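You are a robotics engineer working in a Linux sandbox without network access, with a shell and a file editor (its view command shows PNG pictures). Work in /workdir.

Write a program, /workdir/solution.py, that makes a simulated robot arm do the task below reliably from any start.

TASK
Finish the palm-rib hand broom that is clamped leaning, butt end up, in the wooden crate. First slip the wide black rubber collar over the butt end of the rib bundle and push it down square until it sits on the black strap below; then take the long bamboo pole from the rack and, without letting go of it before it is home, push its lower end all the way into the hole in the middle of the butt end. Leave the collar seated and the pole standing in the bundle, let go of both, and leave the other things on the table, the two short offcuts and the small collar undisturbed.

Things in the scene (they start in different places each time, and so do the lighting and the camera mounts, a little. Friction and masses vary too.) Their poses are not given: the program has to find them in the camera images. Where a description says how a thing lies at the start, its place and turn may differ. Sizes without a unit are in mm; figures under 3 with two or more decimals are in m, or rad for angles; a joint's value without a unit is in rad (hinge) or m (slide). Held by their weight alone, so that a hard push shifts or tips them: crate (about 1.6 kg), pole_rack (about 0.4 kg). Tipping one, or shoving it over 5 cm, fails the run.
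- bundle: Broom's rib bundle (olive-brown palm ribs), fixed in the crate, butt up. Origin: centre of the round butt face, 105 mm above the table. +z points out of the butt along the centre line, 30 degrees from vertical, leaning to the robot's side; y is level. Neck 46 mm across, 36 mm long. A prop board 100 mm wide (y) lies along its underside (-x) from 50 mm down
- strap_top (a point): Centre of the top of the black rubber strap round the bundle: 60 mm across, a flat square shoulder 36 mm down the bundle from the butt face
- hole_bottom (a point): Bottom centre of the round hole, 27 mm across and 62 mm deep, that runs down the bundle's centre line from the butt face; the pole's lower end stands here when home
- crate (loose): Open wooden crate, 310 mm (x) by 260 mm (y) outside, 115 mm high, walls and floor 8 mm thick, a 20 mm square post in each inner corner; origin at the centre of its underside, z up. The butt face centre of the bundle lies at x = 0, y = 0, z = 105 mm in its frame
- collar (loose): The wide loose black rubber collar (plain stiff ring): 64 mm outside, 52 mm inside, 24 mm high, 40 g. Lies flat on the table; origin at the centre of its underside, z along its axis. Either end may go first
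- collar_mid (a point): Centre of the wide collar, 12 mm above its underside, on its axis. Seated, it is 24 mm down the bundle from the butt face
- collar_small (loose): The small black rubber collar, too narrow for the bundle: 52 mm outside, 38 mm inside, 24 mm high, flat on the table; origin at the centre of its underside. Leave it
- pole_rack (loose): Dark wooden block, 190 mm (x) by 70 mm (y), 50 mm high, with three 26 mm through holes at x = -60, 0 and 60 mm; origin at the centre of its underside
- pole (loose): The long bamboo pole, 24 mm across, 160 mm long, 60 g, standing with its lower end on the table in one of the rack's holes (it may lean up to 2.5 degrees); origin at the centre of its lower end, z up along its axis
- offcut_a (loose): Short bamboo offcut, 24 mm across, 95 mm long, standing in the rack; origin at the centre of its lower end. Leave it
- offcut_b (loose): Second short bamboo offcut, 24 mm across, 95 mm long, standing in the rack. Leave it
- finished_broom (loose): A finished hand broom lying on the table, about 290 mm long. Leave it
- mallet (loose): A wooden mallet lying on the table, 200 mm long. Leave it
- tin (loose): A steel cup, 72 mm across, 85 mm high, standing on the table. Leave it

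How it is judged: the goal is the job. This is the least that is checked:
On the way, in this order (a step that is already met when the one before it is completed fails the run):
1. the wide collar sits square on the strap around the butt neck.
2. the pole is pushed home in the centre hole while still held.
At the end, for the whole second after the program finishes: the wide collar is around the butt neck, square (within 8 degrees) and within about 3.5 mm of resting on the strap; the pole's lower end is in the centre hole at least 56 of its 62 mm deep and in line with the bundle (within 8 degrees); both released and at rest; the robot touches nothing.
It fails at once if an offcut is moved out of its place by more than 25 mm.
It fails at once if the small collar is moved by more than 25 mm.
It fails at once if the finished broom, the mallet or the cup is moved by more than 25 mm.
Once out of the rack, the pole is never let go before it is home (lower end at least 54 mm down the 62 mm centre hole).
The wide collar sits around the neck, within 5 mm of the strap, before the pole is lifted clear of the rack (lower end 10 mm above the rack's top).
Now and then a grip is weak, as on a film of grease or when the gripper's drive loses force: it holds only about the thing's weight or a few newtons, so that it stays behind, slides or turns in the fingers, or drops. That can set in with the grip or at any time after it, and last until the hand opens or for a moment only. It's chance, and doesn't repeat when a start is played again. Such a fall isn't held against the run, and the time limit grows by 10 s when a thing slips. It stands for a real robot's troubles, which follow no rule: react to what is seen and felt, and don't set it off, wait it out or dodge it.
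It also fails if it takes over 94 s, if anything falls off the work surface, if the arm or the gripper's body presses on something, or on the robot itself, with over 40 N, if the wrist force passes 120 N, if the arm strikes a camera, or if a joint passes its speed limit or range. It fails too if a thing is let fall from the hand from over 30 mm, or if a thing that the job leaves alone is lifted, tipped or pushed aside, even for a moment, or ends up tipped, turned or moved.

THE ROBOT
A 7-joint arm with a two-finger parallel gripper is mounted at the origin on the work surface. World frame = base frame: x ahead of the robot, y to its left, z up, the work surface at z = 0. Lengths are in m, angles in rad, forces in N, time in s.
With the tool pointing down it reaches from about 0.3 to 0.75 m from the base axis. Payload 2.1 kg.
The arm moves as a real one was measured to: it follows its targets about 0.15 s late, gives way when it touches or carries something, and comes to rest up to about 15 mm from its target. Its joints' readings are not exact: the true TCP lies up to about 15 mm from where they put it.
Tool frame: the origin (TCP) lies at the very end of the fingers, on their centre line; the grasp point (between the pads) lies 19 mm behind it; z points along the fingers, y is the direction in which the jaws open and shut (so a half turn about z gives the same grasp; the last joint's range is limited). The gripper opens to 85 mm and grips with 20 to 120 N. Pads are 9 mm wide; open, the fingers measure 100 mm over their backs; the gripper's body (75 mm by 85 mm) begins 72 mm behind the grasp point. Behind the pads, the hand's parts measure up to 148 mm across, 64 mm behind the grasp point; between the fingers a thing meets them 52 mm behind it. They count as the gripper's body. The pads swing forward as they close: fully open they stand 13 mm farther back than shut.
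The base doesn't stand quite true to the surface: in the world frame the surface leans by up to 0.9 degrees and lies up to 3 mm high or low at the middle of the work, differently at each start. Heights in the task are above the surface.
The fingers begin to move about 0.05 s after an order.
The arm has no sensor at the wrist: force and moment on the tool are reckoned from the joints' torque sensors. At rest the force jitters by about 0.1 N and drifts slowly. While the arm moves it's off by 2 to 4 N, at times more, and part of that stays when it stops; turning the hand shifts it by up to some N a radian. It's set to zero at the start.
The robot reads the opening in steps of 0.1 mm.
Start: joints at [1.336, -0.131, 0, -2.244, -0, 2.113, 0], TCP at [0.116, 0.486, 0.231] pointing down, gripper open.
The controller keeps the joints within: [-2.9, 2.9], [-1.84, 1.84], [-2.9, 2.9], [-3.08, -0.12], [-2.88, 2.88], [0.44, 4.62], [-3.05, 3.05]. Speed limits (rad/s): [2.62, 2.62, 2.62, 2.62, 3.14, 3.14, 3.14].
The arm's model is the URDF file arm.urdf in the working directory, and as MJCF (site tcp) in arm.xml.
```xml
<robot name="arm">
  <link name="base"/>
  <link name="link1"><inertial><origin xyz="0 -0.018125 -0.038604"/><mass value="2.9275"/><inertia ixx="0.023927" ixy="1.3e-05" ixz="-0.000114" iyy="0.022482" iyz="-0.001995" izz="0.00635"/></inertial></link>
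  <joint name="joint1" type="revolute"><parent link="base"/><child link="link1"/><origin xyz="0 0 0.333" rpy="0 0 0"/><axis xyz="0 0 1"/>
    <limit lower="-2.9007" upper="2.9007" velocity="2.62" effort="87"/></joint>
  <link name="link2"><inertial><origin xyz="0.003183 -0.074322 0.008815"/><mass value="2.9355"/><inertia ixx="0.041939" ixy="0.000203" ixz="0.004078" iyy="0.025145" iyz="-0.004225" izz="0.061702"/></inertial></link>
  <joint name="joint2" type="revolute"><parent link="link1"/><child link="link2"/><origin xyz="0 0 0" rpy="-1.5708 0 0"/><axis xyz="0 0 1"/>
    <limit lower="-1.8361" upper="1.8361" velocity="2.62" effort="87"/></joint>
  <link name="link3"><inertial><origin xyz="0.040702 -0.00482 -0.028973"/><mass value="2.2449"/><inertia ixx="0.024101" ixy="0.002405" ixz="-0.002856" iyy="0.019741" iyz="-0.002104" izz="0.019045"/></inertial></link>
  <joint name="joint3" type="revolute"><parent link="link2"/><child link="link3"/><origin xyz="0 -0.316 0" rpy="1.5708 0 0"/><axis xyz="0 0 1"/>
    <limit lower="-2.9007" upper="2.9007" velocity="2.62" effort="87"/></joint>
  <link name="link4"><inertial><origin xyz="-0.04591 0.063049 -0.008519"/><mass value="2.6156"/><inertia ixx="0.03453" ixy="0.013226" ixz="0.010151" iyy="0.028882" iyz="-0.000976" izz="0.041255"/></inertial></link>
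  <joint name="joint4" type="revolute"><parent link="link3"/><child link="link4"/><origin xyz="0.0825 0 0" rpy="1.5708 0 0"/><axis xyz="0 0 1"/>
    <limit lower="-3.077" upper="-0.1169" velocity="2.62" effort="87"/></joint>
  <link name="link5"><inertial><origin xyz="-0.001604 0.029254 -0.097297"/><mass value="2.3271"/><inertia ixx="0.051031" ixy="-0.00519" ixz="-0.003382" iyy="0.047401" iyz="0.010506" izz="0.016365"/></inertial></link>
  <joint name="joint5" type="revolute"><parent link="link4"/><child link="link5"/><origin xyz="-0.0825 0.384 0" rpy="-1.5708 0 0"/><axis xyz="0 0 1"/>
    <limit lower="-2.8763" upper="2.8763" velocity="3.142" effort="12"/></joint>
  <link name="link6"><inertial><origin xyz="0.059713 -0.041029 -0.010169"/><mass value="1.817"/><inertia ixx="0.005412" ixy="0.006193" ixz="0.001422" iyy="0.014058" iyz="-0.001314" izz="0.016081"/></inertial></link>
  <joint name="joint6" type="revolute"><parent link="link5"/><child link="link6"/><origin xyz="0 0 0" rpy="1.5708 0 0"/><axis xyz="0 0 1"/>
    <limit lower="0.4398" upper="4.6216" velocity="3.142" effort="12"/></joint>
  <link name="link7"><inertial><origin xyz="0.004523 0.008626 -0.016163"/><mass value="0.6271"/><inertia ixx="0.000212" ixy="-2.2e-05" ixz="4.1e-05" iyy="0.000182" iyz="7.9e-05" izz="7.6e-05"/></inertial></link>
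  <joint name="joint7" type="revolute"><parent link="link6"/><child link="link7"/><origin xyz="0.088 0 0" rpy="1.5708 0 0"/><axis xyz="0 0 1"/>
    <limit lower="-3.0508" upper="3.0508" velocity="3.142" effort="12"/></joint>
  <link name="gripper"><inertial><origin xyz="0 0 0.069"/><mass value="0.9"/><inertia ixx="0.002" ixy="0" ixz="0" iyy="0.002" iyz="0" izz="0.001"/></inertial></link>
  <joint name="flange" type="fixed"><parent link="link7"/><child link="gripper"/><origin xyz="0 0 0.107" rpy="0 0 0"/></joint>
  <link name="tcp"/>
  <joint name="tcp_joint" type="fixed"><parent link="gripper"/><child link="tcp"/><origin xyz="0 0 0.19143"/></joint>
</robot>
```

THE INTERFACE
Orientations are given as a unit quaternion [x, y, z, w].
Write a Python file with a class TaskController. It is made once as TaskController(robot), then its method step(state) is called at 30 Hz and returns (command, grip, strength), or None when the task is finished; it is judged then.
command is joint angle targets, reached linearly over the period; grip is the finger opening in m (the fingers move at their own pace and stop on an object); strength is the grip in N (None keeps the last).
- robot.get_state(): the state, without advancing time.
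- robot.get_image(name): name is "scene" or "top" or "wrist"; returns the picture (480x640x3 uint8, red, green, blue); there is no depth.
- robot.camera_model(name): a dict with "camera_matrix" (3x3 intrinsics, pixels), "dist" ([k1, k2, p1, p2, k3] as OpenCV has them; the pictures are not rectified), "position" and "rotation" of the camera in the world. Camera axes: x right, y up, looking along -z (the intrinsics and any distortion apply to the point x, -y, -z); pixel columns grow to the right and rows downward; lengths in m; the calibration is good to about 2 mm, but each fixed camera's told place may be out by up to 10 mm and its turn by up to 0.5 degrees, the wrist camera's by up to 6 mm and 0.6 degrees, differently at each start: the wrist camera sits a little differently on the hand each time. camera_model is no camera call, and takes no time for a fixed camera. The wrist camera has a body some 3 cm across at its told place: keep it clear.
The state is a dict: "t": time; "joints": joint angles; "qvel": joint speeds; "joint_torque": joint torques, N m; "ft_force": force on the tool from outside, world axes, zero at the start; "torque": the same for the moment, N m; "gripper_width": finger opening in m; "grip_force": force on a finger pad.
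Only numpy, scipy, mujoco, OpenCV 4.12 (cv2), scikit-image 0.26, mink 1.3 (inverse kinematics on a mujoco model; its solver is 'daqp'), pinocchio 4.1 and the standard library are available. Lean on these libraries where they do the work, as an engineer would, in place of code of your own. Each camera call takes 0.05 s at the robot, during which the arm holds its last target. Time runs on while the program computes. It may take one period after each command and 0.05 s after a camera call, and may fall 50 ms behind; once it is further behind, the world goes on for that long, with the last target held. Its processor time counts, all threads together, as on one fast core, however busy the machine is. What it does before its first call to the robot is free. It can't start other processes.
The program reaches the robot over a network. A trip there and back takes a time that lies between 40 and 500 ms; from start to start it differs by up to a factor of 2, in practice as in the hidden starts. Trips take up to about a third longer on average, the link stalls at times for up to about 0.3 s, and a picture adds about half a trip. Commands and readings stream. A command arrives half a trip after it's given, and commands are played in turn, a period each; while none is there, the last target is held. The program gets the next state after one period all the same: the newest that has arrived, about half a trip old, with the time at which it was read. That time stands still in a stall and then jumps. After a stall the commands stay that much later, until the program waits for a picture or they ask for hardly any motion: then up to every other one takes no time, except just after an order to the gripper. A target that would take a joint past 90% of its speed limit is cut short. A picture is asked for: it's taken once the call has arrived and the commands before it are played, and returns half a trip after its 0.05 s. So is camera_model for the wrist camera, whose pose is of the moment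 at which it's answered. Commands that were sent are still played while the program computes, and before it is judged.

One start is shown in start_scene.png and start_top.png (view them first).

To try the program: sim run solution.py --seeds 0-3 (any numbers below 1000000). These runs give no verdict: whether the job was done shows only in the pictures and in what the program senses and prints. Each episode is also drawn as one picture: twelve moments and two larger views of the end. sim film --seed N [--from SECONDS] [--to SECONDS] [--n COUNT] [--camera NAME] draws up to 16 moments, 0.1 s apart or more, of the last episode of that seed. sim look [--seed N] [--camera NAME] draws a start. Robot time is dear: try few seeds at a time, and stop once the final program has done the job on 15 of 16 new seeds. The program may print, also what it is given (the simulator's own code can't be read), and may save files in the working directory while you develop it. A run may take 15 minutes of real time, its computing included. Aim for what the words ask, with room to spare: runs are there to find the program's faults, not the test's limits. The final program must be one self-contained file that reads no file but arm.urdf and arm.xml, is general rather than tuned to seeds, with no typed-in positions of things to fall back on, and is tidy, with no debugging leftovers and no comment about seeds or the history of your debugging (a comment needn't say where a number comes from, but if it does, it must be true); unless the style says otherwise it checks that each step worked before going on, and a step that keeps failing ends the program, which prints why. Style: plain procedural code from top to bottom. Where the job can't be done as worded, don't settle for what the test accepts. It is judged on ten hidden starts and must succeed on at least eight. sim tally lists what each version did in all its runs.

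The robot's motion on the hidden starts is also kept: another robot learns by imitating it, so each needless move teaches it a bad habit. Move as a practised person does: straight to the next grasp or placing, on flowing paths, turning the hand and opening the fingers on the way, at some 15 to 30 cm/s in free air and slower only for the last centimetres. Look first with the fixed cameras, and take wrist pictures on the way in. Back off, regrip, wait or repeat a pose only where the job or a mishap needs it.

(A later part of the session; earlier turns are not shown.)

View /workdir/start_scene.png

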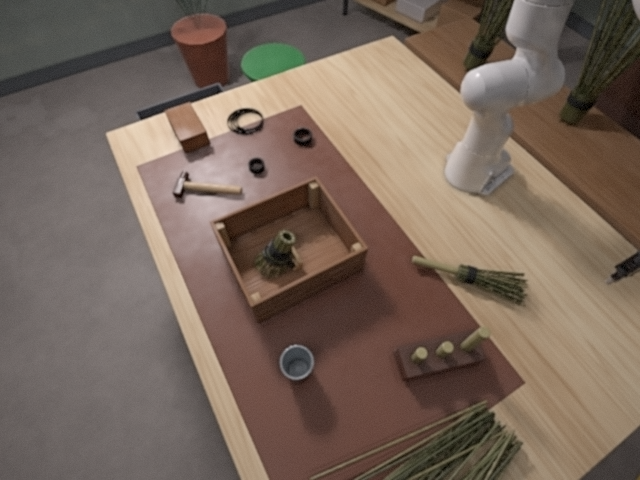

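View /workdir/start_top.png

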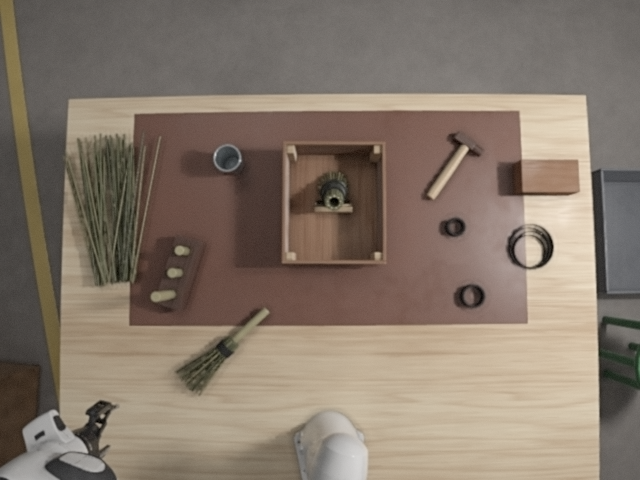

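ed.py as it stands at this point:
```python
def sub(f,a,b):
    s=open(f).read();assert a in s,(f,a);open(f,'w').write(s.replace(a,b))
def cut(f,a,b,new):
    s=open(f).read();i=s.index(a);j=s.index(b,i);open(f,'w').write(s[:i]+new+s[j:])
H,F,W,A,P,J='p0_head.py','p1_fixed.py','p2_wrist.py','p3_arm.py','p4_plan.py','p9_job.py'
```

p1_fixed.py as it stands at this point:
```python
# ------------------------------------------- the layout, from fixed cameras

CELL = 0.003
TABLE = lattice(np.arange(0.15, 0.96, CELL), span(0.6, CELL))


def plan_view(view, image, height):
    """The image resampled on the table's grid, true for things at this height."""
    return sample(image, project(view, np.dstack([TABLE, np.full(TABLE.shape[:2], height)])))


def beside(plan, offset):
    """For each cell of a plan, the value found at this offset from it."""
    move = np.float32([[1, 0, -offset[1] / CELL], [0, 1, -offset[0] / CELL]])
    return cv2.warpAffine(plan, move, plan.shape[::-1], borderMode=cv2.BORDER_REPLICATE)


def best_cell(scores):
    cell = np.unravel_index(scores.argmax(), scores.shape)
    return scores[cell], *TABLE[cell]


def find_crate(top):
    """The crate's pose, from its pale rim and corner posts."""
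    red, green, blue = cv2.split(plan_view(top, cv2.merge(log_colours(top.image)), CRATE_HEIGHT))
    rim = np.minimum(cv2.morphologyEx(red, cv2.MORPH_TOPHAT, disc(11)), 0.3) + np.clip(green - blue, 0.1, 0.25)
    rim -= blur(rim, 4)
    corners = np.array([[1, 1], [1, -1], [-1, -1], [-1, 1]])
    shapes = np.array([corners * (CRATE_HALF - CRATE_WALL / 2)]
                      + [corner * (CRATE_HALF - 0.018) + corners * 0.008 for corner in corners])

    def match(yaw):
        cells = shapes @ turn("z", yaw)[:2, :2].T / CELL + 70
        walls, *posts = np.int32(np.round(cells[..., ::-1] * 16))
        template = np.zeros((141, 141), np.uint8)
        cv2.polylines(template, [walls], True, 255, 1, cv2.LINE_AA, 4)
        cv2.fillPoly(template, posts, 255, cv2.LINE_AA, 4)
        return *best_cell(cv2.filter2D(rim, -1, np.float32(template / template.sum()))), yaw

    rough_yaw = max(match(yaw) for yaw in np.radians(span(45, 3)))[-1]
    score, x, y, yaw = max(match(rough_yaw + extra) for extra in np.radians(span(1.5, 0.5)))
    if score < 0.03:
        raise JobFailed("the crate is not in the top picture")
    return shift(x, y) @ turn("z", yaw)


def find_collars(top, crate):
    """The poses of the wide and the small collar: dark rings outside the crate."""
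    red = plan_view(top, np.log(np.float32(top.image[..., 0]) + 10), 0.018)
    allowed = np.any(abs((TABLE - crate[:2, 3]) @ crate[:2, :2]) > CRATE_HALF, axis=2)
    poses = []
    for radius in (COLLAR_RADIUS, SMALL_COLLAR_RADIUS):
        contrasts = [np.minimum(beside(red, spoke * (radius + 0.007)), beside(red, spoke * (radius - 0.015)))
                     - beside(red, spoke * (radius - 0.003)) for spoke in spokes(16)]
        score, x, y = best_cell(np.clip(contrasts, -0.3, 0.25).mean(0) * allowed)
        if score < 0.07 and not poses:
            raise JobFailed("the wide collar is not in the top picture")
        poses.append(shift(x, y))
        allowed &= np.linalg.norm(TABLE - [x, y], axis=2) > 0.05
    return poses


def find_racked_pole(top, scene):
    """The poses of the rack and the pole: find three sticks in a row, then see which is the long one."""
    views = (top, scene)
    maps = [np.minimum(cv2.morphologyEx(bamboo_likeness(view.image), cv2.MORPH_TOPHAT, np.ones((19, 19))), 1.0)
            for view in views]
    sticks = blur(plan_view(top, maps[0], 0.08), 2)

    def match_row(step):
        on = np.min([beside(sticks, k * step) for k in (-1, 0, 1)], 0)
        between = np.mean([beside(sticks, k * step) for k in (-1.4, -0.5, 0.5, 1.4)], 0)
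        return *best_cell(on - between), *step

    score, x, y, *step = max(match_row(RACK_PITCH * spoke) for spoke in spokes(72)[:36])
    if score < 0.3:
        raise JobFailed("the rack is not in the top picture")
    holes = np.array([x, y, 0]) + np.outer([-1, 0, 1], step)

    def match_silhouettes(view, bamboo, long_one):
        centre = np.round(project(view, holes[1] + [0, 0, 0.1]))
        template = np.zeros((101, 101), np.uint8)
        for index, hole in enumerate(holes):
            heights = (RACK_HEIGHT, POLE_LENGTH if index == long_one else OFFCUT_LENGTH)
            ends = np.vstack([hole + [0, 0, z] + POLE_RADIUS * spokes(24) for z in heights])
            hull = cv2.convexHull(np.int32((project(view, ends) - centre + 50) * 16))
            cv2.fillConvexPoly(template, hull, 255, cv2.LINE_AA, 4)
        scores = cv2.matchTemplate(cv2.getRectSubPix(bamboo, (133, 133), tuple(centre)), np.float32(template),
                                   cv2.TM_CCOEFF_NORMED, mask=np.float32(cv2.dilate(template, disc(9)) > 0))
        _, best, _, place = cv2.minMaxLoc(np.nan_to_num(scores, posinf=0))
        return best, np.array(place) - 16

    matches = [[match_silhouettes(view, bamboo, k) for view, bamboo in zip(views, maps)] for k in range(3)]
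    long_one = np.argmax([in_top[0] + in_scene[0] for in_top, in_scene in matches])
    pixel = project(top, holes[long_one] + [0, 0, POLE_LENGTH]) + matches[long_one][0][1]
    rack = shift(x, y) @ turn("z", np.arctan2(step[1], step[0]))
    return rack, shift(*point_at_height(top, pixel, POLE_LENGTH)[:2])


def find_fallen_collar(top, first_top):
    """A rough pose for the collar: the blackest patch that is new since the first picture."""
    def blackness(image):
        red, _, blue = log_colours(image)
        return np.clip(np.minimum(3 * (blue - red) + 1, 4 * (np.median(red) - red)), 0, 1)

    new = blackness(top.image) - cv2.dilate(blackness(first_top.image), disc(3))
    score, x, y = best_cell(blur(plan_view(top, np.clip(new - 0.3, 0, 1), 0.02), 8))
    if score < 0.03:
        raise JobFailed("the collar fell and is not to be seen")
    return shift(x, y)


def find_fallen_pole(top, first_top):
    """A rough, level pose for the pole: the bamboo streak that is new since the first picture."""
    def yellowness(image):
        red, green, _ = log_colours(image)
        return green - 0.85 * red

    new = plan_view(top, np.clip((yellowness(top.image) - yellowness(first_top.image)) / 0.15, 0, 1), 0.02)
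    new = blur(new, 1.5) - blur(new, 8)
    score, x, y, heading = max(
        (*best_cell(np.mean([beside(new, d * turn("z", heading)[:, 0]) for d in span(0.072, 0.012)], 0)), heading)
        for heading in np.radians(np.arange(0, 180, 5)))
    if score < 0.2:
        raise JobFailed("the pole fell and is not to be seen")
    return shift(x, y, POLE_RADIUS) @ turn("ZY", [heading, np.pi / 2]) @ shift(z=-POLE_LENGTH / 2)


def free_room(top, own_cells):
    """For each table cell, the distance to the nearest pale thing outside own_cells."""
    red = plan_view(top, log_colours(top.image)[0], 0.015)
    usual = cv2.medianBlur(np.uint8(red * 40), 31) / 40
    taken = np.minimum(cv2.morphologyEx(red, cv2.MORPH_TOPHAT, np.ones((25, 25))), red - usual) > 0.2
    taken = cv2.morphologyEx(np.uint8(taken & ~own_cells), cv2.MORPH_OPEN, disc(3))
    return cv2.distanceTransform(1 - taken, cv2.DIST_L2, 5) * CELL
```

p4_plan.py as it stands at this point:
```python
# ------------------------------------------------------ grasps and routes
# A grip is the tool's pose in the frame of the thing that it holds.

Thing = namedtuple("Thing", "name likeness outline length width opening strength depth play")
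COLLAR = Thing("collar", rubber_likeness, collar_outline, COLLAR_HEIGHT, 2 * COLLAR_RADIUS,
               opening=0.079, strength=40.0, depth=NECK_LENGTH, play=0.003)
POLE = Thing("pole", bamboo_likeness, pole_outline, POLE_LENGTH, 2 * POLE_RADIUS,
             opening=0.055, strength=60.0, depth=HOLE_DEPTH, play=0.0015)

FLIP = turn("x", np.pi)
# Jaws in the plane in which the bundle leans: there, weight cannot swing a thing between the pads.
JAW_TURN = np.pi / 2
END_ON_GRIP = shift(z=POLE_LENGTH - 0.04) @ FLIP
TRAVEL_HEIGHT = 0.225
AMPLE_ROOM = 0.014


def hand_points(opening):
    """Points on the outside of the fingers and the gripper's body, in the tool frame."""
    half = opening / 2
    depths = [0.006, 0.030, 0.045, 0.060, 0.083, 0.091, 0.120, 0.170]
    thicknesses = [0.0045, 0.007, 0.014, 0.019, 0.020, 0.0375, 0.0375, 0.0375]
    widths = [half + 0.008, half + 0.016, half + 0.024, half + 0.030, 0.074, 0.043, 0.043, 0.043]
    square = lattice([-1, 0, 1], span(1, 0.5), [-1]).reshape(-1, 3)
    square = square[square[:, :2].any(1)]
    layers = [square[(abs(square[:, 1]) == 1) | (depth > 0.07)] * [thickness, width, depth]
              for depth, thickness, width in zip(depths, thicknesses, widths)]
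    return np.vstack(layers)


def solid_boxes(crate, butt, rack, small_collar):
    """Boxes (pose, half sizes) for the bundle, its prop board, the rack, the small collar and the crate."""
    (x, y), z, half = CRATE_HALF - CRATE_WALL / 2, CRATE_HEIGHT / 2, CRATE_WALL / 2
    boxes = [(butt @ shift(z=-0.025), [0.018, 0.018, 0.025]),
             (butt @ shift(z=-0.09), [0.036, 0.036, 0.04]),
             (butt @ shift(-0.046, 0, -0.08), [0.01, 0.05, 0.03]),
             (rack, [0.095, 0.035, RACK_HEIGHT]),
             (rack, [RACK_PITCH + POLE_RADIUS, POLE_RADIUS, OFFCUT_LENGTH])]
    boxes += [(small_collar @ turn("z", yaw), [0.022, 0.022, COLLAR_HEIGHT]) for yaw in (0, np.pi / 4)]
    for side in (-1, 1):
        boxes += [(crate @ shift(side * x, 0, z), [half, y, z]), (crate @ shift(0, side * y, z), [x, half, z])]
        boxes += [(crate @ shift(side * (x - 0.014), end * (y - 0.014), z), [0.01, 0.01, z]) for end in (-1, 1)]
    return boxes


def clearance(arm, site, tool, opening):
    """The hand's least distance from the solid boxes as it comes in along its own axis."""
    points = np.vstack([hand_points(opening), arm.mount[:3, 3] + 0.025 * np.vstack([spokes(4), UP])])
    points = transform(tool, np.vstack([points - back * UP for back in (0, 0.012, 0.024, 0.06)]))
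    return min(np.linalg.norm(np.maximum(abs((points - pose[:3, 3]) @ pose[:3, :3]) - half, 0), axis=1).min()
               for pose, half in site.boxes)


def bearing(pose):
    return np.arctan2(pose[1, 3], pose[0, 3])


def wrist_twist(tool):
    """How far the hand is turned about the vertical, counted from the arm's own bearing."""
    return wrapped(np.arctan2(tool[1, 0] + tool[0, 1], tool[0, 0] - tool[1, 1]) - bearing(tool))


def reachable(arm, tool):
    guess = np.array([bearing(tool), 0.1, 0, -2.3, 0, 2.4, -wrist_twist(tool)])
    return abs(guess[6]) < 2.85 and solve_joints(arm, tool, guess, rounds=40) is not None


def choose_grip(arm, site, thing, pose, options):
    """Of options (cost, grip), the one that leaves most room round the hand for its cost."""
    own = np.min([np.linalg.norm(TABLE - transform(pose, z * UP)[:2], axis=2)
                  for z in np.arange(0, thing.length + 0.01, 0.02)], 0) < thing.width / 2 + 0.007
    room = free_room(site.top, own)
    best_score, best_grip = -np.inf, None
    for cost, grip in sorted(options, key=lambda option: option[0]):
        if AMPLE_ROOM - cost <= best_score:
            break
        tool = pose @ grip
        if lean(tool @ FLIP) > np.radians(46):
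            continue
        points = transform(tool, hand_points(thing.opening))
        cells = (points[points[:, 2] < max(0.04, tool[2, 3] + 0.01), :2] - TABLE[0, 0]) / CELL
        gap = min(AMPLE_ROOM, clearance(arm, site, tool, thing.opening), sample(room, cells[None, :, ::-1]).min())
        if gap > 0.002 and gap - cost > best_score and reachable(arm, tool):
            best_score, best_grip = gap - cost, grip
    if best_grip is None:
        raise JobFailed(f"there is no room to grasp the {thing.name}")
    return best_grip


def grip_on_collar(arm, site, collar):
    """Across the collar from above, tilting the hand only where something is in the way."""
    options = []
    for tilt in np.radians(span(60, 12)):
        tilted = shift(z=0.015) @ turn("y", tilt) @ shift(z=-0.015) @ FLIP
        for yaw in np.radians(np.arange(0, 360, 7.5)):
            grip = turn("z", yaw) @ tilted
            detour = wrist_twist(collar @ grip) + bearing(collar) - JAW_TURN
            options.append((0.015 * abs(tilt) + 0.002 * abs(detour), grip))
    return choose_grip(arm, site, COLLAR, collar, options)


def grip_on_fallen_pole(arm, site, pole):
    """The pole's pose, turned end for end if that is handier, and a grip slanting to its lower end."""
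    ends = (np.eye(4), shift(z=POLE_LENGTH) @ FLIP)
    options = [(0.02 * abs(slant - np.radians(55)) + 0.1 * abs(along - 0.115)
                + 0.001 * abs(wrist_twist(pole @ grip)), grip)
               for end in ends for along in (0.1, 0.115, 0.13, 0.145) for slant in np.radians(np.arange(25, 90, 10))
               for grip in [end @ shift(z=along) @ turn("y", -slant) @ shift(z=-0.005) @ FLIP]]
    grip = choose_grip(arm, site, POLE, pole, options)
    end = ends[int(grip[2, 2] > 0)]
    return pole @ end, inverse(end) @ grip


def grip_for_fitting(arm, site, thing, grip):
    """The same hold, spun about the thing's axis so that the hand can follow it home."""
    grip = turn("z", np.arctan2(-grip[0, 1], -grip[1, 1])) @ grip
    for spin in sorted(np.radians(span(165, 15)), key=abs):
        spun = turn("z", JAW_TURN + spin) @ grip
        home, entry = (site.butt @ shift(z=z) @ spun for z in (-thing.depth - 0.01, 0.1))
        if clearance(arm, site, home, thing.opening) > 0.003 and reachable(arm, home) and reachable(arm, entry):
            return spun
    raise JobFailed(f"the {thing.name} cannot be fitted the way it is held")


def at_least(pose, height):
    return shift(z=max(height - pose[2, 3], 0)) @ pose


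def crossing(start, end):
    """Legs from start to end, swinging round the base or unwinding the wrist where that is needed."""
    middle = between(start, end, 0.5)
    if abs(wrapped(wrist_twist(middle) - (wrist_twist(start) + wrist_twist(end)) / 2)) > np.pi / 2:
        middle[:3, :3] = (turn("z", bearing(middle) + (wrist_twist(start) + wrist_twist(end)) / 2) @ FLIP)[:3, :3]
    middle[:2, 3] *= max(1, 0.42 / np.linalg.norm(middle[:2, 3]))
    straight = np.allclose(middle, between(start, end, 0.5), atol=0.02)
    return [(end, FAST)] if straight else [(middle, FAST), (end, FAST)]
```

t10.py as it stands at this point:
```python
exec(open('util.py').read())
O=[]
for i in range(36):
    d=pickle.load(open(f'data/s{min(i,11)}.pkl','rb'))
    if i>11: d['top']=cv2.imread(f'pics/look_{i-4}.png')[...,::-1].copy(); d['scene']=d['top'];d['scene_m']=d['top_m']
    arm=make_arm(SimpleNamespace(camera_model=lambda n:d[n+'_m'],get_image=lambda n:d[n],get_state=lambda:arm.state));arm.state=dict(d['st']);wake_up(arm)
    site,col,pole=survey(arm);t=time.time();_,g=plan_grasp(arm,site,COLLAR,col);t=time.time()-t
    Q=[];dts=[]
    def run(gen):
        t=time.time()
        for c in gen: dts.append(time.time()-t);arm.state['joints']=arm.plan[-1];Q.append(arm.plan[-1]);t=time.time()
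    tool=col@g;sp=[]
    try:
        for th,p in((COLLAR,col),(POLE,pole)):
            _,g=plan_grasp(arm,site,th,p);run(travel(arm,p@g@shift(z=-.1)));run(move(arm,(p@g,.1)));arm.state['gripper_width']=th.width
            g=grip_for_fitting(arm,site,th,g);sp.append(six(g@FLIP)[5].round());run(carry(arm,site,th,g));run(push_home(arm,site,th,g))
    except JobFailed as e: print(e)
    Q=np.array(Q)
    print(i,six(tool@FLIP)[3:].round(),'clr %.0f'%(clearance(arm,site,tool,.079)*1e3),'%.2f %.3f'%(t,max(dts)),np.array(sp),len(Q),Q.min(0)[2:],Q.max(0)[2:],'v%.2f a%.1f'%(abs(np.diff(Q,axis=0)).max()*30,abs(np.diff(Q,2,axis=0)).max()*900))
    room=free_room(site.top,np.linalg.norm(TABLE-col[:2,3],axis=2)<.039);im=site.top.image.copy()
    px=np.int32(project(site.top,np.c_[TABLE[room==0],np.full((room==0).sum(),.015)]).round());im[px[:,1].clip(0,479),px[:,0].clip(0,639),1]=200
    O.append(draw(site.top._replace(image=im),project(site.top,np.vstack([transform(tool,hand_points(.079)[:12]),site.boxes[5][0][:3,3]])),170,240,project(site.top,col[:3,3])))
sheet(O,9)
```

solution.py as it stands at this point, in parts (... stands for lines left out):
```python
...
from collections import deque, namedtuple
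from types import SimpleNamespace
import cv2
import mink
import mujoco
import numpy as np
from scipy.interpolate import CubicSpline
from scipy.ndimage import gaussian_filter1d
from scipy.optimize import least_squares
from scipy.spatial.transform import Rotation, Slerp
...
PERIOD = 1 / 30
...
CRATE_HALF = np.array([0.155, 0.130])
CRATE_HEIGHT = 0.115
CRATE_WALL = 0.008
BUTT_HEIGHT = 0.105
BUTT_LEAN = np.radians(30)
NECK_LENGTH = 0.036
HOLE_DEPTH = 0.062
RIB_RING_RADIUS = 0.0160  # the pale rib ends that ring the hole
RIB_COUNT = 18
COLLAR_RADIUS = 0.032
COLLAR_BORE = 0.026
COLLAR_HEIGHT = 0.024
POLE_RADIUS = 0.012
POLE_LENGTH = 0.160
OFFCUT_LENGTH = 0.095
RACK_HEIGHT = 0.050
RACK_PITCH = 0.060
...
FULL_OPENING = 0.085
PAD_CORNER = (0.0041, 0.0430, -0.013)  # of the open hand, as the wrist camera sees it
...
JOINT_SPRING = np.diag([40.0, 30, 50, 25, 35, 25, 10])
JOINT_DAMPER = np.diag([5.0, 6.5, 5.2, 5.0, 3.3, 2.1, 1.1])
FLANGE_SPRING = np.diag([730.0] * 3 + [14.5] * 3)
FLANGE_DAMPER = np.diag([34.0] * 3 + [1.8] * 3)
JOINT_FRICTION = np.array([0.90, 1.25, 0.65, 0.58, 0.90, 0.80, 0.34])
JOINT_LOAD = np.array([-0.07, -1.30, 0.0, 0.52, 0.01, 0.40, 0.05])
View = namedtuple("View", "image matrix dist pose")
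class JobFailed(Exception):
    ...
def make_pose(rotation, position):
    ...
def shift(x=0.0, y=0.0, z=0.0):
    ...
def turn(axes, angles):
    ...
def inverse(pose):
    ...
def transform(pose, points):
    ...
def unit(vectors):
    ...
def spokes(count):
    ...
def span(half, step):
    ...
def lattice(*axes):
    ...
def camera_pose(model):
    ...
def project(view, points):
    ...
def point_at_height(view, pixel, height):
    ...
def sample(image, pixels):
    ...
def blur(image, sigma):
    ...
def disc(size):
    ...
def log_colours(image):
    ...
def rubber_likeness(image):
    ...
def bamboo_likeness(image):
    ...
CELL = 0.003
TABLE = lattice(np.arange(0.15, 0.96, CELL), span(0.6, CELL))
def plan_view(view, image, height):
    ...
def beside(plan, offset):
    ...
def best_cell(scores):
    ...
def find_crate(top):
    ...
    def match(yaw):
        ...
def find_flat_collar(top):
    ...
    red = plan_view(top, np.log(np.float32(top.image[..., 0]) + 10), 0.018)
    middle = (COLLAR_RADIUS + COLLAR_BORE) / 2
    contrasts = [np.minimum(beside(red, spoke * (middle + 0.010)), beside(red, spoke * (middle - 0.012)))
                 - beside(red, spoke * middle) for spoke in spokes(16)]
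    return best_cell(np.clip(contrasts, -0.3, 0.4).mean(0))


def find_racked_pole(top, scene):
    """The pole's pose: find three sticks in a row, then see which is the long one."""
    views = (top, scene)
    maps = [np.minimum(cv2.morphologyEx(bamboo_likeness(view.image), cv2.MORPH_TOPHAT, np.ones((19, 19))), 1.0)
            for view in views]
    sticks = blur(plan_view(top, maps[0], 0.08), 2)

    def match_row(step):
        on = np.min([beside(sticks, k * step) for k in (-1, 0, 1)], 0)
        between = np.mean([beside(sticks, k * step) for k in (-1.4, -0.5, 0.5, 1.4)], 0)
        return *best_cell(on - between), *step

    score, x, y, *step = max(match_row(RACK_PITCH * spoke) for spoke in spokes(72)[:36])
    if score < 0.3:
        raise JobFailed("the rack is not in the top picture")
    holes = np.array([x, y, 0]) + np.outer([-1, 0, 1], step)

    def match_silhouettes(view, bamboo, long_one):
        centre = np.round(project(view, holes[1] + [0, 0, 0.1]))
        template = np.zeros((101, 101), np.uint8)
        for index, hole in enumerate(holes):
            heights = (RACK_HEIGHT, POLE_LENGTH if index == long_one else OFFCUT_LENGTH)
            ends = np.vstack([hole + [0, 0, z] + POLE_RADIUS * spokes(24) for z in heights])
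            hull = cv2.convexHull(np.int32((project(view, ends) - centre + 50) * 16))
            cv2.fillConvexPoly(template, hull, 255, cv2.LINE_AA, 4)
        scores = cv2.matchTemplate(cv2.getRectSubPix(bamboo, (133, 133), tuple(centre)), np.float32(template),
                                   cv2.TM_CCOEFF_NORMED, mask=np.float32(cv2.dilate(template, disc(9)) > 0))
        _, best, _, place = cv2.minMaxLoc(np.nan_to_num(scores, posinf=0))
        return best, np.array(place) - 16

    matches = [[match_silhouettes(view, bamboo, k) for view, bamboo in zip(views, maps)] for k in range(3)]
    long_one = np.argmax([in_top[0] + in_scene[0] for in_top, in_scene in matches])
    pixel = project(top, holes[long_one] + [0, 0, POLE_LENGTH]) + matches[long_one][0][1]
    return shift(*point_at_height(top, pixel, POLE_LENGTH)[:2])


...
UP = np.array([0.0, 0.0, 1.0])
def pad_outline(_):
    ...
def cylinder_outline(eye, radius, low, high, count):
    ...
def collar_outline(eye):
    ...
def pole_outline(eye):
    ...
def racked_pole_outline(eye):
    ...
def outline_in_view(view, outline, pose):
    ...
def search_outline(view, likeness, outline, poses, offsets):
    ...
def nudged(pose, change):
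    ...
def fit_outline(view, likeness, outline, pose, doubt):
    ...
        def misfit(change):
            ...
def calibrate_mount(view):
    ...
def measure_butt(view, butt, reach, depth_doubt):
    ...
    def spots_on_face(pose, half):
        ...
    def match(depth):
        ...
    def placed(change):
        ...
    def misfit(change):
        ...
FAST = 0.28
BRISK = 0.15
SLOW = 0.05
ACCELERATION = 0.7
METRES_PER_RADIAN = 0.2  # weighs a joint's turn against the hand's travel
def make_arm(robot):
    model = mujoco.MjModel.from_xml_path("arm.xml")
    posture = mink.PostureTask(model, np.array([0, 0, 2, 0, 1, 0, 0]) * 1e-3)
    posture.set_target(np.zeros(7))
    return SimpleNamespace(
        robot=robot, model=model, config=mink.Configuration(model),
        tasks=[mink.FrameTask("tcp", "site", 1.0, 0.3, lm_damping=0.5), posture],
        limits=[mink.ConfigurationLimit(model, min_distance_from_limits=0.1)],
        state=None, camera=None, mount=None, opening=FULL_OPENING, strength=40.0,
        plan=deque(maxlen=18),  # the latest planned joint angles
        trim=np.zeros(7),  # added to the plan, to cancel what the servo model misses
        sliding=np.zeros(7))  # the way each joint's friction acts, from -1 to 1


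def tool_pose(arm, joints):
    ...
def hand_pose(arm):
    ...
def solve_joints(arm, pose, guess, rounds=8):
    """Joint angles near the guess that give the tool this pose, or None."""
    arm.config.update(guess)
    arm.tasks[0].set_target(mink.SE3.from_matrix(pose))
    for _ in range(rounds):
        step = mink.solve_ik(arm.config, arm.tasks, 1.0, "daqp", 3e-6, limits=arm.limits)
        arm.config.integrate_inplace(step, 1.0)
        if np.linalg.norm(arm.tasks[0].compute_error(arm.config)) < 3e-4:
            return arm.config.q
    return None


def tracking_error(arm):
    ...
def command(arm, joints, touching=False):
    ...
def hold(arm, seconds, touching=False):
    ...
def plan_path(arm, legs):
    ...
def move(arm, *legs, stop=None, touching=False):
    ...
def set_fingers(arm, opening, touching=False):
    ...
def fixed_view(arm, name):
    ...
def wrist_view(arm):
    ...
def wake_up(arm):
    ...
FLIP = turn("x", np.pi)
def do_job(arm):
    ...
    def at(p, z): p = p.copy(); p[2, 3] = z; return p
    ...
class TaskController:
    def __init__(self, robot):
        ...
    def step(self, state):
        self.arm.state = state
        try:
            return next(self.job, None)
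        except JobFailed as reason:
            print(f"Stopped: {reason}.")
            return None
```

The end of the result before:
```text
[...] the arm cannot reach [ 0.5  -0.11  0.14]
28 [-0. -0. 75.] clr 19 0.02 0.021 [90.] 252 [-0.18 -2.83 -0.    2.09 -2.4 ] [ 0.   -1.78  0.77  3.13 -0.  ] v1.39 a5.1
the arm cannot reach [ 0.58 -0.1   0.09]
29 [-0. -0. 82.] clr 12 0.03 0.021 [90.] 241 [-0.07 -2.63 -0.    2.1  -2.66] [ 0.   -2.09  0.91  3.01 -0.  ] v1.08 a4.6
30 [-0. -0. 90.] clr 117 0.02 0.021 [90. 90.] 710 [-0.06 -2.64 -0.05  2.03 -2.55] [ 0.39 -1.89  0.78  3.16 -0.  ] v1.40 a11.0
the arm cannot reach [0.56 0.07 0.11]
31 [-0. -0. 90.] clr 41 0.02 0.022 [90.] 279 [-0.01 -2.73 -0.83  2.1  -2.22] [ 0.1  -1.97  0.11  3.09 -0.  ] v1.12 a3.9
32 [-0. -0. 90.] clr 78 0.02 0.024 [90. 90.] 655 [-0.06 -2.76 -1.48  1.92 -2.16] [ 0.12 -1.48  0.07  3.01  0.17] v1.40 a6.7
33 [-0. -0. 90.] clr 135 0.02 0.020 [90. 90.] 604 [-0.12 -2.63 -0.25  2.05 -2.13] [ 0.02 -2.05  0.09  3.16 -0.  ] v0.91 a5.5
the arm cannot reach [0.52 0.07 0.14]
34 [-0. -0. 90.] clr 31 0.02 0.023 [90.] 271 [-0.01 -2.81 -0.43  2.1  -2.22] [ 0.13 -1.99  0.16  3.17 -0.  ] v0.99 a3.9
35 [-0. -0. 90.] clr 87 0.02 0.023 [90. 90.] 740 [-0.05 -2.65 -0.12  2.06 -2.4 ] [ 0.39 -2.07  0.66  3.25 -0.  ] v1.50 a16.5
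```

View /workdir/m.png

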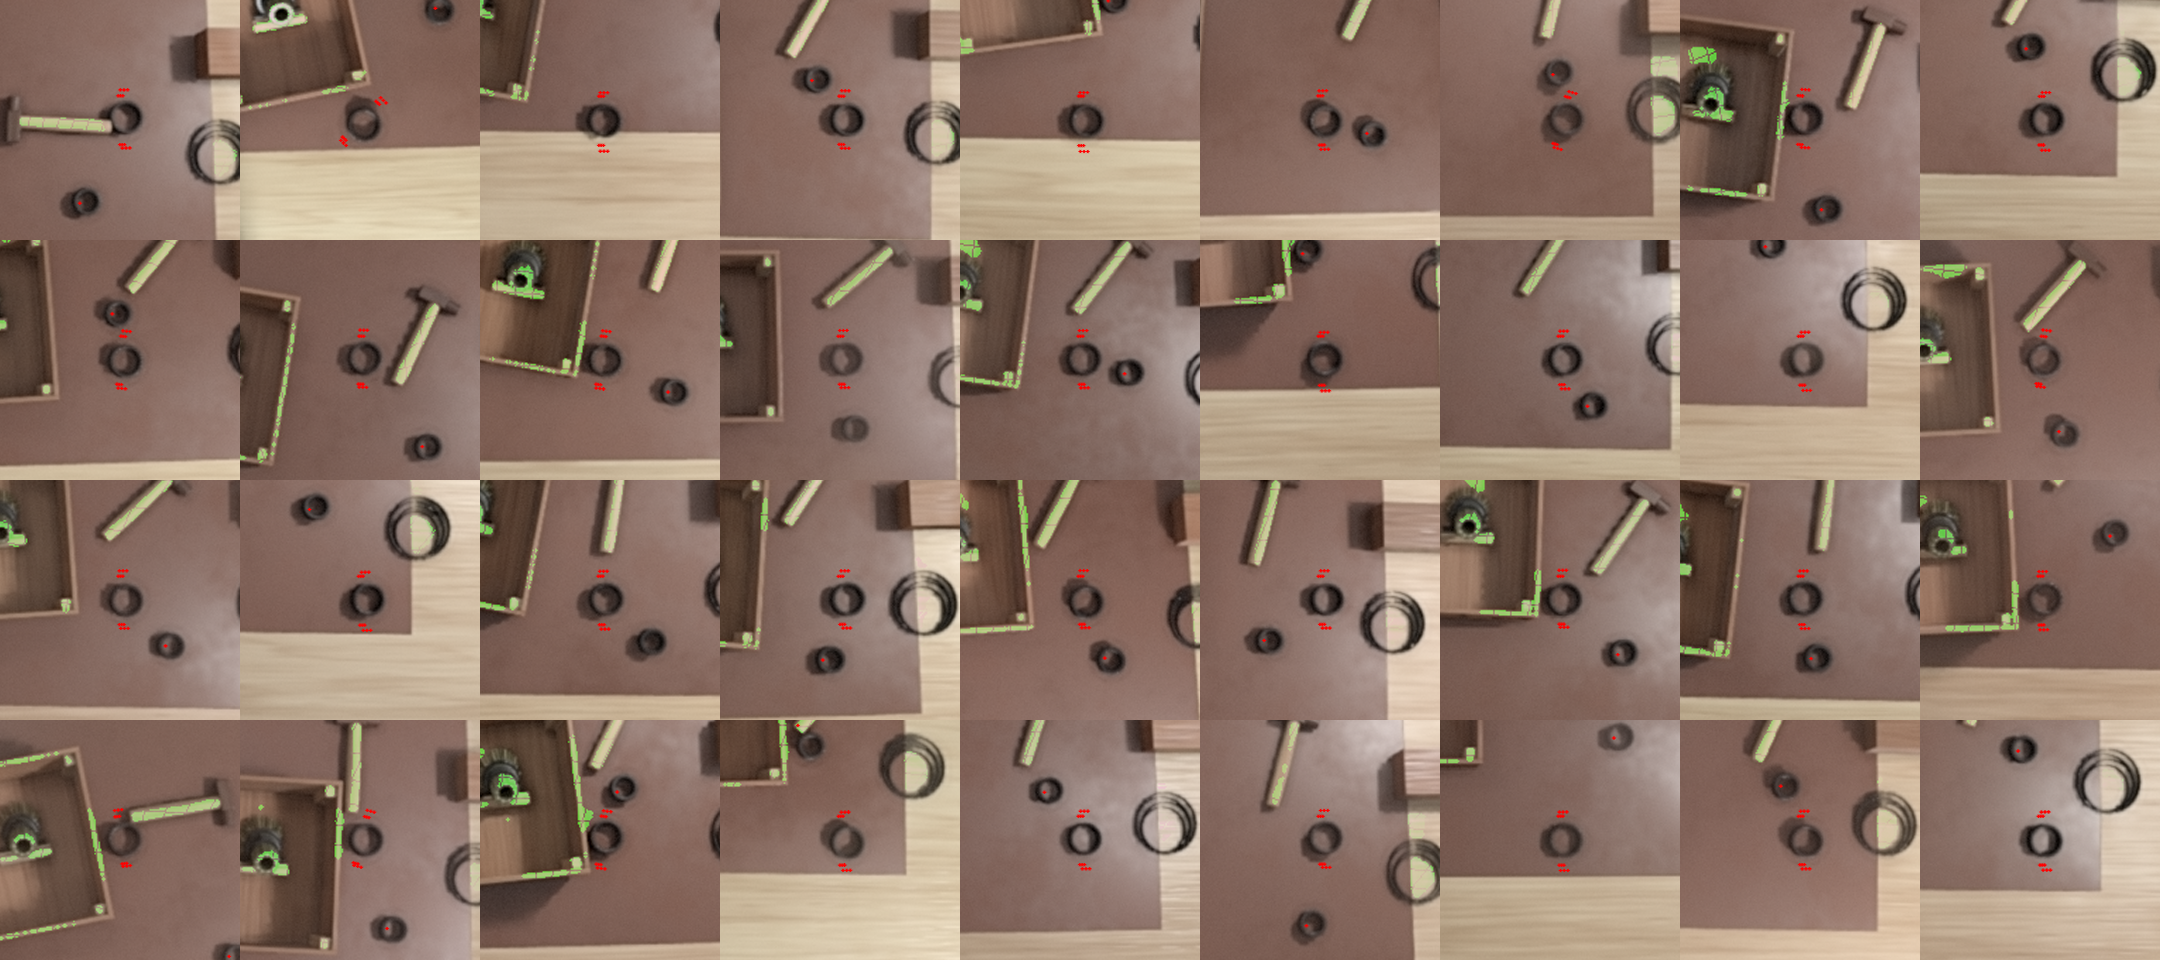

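```bash
cd /workdir; python3 - <<'E'
from ed import *
cut(A,"    posture = mink","        limits=",'''    return SimpleNamespace(
        robot=robot, model=model, config=mink.Configuration(model),
        tasks=[mink.FrameTask("tcp", "site", 1.0, 0.3),
               mink.PostureTask(model, np.array([1, 1, 2.2, 1, 1.5, 1, 0.7]) * 1e-3)],
''')
cut(A,"    arm.config.update(guess)","    return None\n",'''    reach, posture = arm.tasks
    arm.config.update(guess)
    reach.set_target(mink.SE3.from_matrix(pose))
    # The upper arm and the forearm untwist a little with every centimetre travelled.
    untwist = np.array([0, 0, 1, 0, 1, 0, 0]) * min(6 * np.linalg.norm(reach.compute_error(arm.config)[:3]), 1)
    posture.set_target(guess * (1 - untwist))
    for _ in range(rounds):
        step = mink.solve_ik(arm.config, arm.tasks, 1.0, "daqp", limits=arm.limits)
        arm.config.integrate_inplace(step, 0.3 / max(abs(step).max(), 0.3))
        if np.linalg.norm(reach.compute_error(arm.config)) < 5e-5:
            return arm.config.q
        posture.set_target(arm.config.q)
''')
cut(F,"def find_collars(","def find_racked_pole",'''def find_collars(top, crate):
    """The wide collar's pose, and the small collar's if it lies near enough to matter (else None)."""
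    red = plan_view(top, np.log(np.float32(top.image[..., 0]) + 10), 0.018)
    outside = np.any(abs((TABLE - crate[:2, 3]) @ crate[:2, :2]) > CRATE_HALF + 0.02, axis=2)

    def around(radius):
        return np.array([beside(red, spoke * radius) for spoke in spokes(16)])

    ring = np.minimum(around(COLLAR_RADIUS + 0.007), around(COLLAR_BORE - 0.009)) - around(COLLAR_RADIUS - 0.003)
    score, *wide = best_cell(np.clip(ring, -0.3, 0.3).mean(0) * outside)
    if score < 0.07:
        raise JobFailed("the wide collar is not in the top picture")
    distance = np.linalg.norm(TABLE - wide, axis=2)
    blot = around(SMALL_COLLAR_RADIUS + 0.007) - around(SMALL_COLLAR_RADIUS - 0.004)
    score, *small = best_cell(np.clip(blot, -0.3, 0.25).mean(0) * (outside & (distance > 0.055) & (distance < 0.15)))
    return shift(*wide), shift(*small) if score > 0.14 else None


''')
sub(P,"    boxes += [(small_collar","    if small_collar is not None:\n        boxes += [(small_collar")
sub('t10.py',"print(i,six","print(i,len(site.boxes)>13 and (site.boxes[5][0]-col)[:2,3],six")
E
python3 t10.py
```

```text
0 False [-0. -0. 90.] clr 259 0.03 0.024 [90. 90.] 661 [-0.09 -2.69 -1.41  1.9  -2.15] [ 0.22 -1.44  0.06  3.01  0.04] v1.40 a6.6
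1 False [-0. -0. 45.] clr 14 0.04 0.023 [90. 90.] 722 [-0.33 -2.79 -0.06  2.05 -3.02] [ 0.82 -1.99  1.28  3.27 -0.  ] v1.40 a6.6
2 False [-0. -0. 90.] clr 116 0.03 0.020 [90. 90.] 684 [-0.1  -2.83 -1.68  2.04 -2.25] [ 0.41 -1.99  0.1   3.15  0.07] v1.40 a5.8
3 [0.07 0.06] [-0. -0. 90.] clr 26 0.03 0.022 [90. 90.] 729 [-0.72 -2.93 -0.63  2.03 -2.2 ] [ 0.07 -1.75  0.3   3.42 -0.  ] v1.56 a12.4
4 False [-0. -0. 90.] clr 80 0.02 0.020 [90. 90.] 649 [-0.19 -2.67 -0.06  1.92 -2.89] [ 0.13 -1.5   1.04  3.03 -0.  ] v1.40 a5.3
5 [-0.03 -0.09] [-0. -0. 90.] clr 61 0.02 0.020 [90. 90.] 615 [-0.1  -2.57 -1.06  2.05 -2.05] [ 0.12 -2.12  0.05  3.07 -0.  ] v1.16 a3.4
6 [0.09 0.01] [-0. -0. 75.] clr 14 0.03 0.022 [90. 90.] 620 [-0.12 -2.61 -0.41  2.06 -1.97] [ 0.05 -1.92  0.09  3.14 -0.  ] v0.94 a5.9
7 False [ 9. -9. 90.] clr 22 0.04 0.021 [90. 90.] 602 [-0.13 -2.71 -0.12  1.95 -2.95] [ 0.1  -1.65  1.4   3.13 -0.  ] v1.40 a5.9
8 [0.14 0.03] [-0. -0. 90.] clr 51 0.02 0.022 [90. 90.] 653 [-0.1  -2.81 -0.12  2.04 -2.36] [ 0.28 -1.95  0.67  3.34 -0.  ] v1.40 a7.2
9 [0.09 0.01] [-0. -0. 75.] clr 14 0.03 0.022 [90. 90.] 632 [-0.11 -2.74 -0.15  1.99 -2.13] [ 0.22 -1.71  0.6   3.3  -0.  ] v1.31 a5.0
10 False [-0. -0. 90.] clr 98 0.02 0.020 [90. 90.] 618 [-0.09 -2.65 -1.24  1.96 -1.93] [ 0.11 -1.63  0.03  3.11 -0.  ] v1.40 a6.4
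11 [-0.07 -0.13] [-0. -0. 82.] clr 12 0.03 0.020 [90. 90.] 569 [-0.19 -2.61 -0.74  2.02 -1.84] [ 0.07 -1.88  0.03  3.21 -0.  ] v1.27 a5.2
12 [-0.14 -0.02] [-0. -0. 90.] clr 46 0.02 0.023 [90. 90.] 618 [-0.1  -2.74 -0.09  1.8  -2.12] [ 0.21 -1.17  0.59  3.3  -0.  ] v1.40 a7.0
13 [-0.03 -0.09] [-0. -0. 90.] clr 57 0.02 0.022 [90. 90.] 597 [-0.15 -2.57 -0.53  2.07 -2.03] [ 0.04 -1.97  0.06  3.17 -0.  ] v1.10 a5.4
14 False [-0. -0. 90.] clr 77 0.02 0.020 [90. 90.] 660 [-0.19 -2.62 -0.08  1.86 -2.83] [ 0.15 -1.32  1.11  3.12 -0.  ] v1.40 a6.7
15 [-0.09 -0.05] [-0. -0. 90.] clr 27 0.03 0.023 [90. 90.] 619 [-0.09 -2.59 -1.06  1.95 -2.15] [ 0.12 -1.63  0.05  2.99 -0.  ] v1.20 a5.0
16 False [-0. -0. 90.] clr 310 0.02 0.022 [90. 90.] 745 [-0.1  -2.82 -1.66  1.88 -2.44] [ 0.37 -1.39  0.2   3.16  0.03] v1.40 a6.8
17 [-0.14 -0.04] [-0. -0. 82.] clr 56 0.03 0.021 [90. 90.] 634 [-0.13 -2.72 -0.14  1.97 -2.25] [ 0.24 -1.65  0.7   3.29 -0.  ] v1.37 a5.1
18 [-0.09 -0.09] [-0. -0. 90.] clr 54 0.02 0.020 [90. 90.] 589 [-0.09 -2.63 -0.06  1.98 -2.09] [ 0.16 -1.67  0.5   3.24 -0.  ] v1.23 a6.5
19 [ 0.11 -0.07] [-0. -0. 90.] clr 50 0.02 0.021 [90. 90.] 648 [-0.15 -2.65 -0.53  1.98 -2.45] [ 0.07 -1.74  0.15  3.08 -0.  ] v0.99 a5.7
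20 [-0.08 -0.09] [-0. -0. 90.] clr 56 0.03 0.019 [90. 90.] 626 [-0.16 -2.65 -1.07  2.02 -2.14] [ 0.13 -1.88  0.08  3.18 -0.  ] v1.35 a4.9
21 [-0.12  0.04] [-0. -0. 90.] clr 40 0.02 0.022 [90. 90.] 659 [-0.15 -2.68 -0.13  2.06 -2.37] [ 0.25 -1.66  0.76  3.24 -0.  ] v1.37 a5.2
22 [-0.12 -0.05] [-0. -0. 90.] clr 40 0.02 0.023 [90. 90.] 635 [-0.15 -2.6  -0.1   2.06 -2.42] [ 0.22 -1.85  0.75  3.19 -0.  ] v1.37 a5.6
23 [-0.08  0.11] [-0. -0. 90.] clr 69 0.03 0.024 [90. 90.] 642 [-0.11 -2.63 -0.34  2.06 -2.21] [ 0.07 -1.77  0.16  3.24 -0.  ] v0.94 a6.1
24 [-0.1  -0.11] [-0. -0. 90.] clr 20 0.02 0.020 [90. 90.] 616 [-0.09 -2.56 -0.15  1.91 -1.95] [ 0.03 -1.45  0.08  3.11 -0.  ] v1.16 a5.0
25 [-0.12 -0.02] [-0. -0. 90.] clr 31 0.02 0.021 [90. 90.] 707 [-0.09 -2.79 -1.56  2.01 -2.12] [ 0.19 -1.8   0.12  3.21 -0.  ] v1.40 a7.8
26 False [-0. -0. 90.] clr 19 0.02 0.019 [90. 90.] 777 [-1.27 -2.92 -0.1   2.06 -3.01] [ 0.09 -2.04  1.85  3.26 -0.  ] v1.70 a7.9
27 False [-0. -0. 98.] clr 15 0.03 0.019 [90. 90.] 599 [-0.14 -2.67 -0.05  1.87 -2.52] [ 0.24 -1.35  0.9   3.22 -0.  ] v1.40 a6.7
the arm cannot reach [ 0.52 -0.1   0.1 ]
28 [0.14 0.04] [-0. -0. 75.] clr 19 0.03 0.022 [90.] 247 [-0.24 -2.82 -0.04  2.09 -2.36] [ 0.02 -1.78  0.71  3.14 -0.  ] v1.39 a5.3
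29 [ 0.09 -0.04] [-0. -0. 82.] clr 12 0.03 0.022 [90. 90.] 704 [-0.27 -2.73 -0.08  2.07 -2.99] [ 0.38 -2.09  1.31  3.18 -0.  ] v1.40 a4.6
30 False [-0. -0. 90.] clr 117 0.02 0.024 [90. 90.] 647 [-0.16 -2.63 -0.06  2.03 -2.63] [ 0.19 -1.89  0.85  3.1  -0.  ] v1.40 a5.6
31 [0.09 0.07] [-0. -0. 90.] clr 37 0.02 0.021 [90. 90.] 694 [-0.09 -2.77 -1.56  1.96 -2.23] [ 0.31 -1.61  0.13  3.1   0.02] v1.40 a6.4
32 False [-0. -0. 90.] clr 307 0.03 0.023 [90. 90.] 664 [-0.09 -2.76 -1.52  1.92 -2.17] [ 0.33 -1.48  0.07  2.99  0.18] v1.40 a6.6
33 False [-0. -0. 90.] clr 158 0.02 0.019 [90. 90.] 604 [-0.1  -2.62 -0.31  2.05 -2.15] [ 0.05 -2.05  0.1   3.16 -0.  ] v0.91 a5.3
34 [0.11 0.03] [-0. -0. 90.] clr 31 0.02 0.022 [90. 90.] 753 [-0.09 -2.86 -1.75  1.93 -2.23] [ 0.5  -1.52  0.18  3.19  0.06] v1.41 a7.7
35 False [-0. -0. 90.] clr 233 0.03 0.021 [90. 90.] 683 [-0.16 -2.65 -0.14  2.06 -2.46] [ 0.23 -2.07  0.83  3.21 -0.  ] v1.39 a4.4
```

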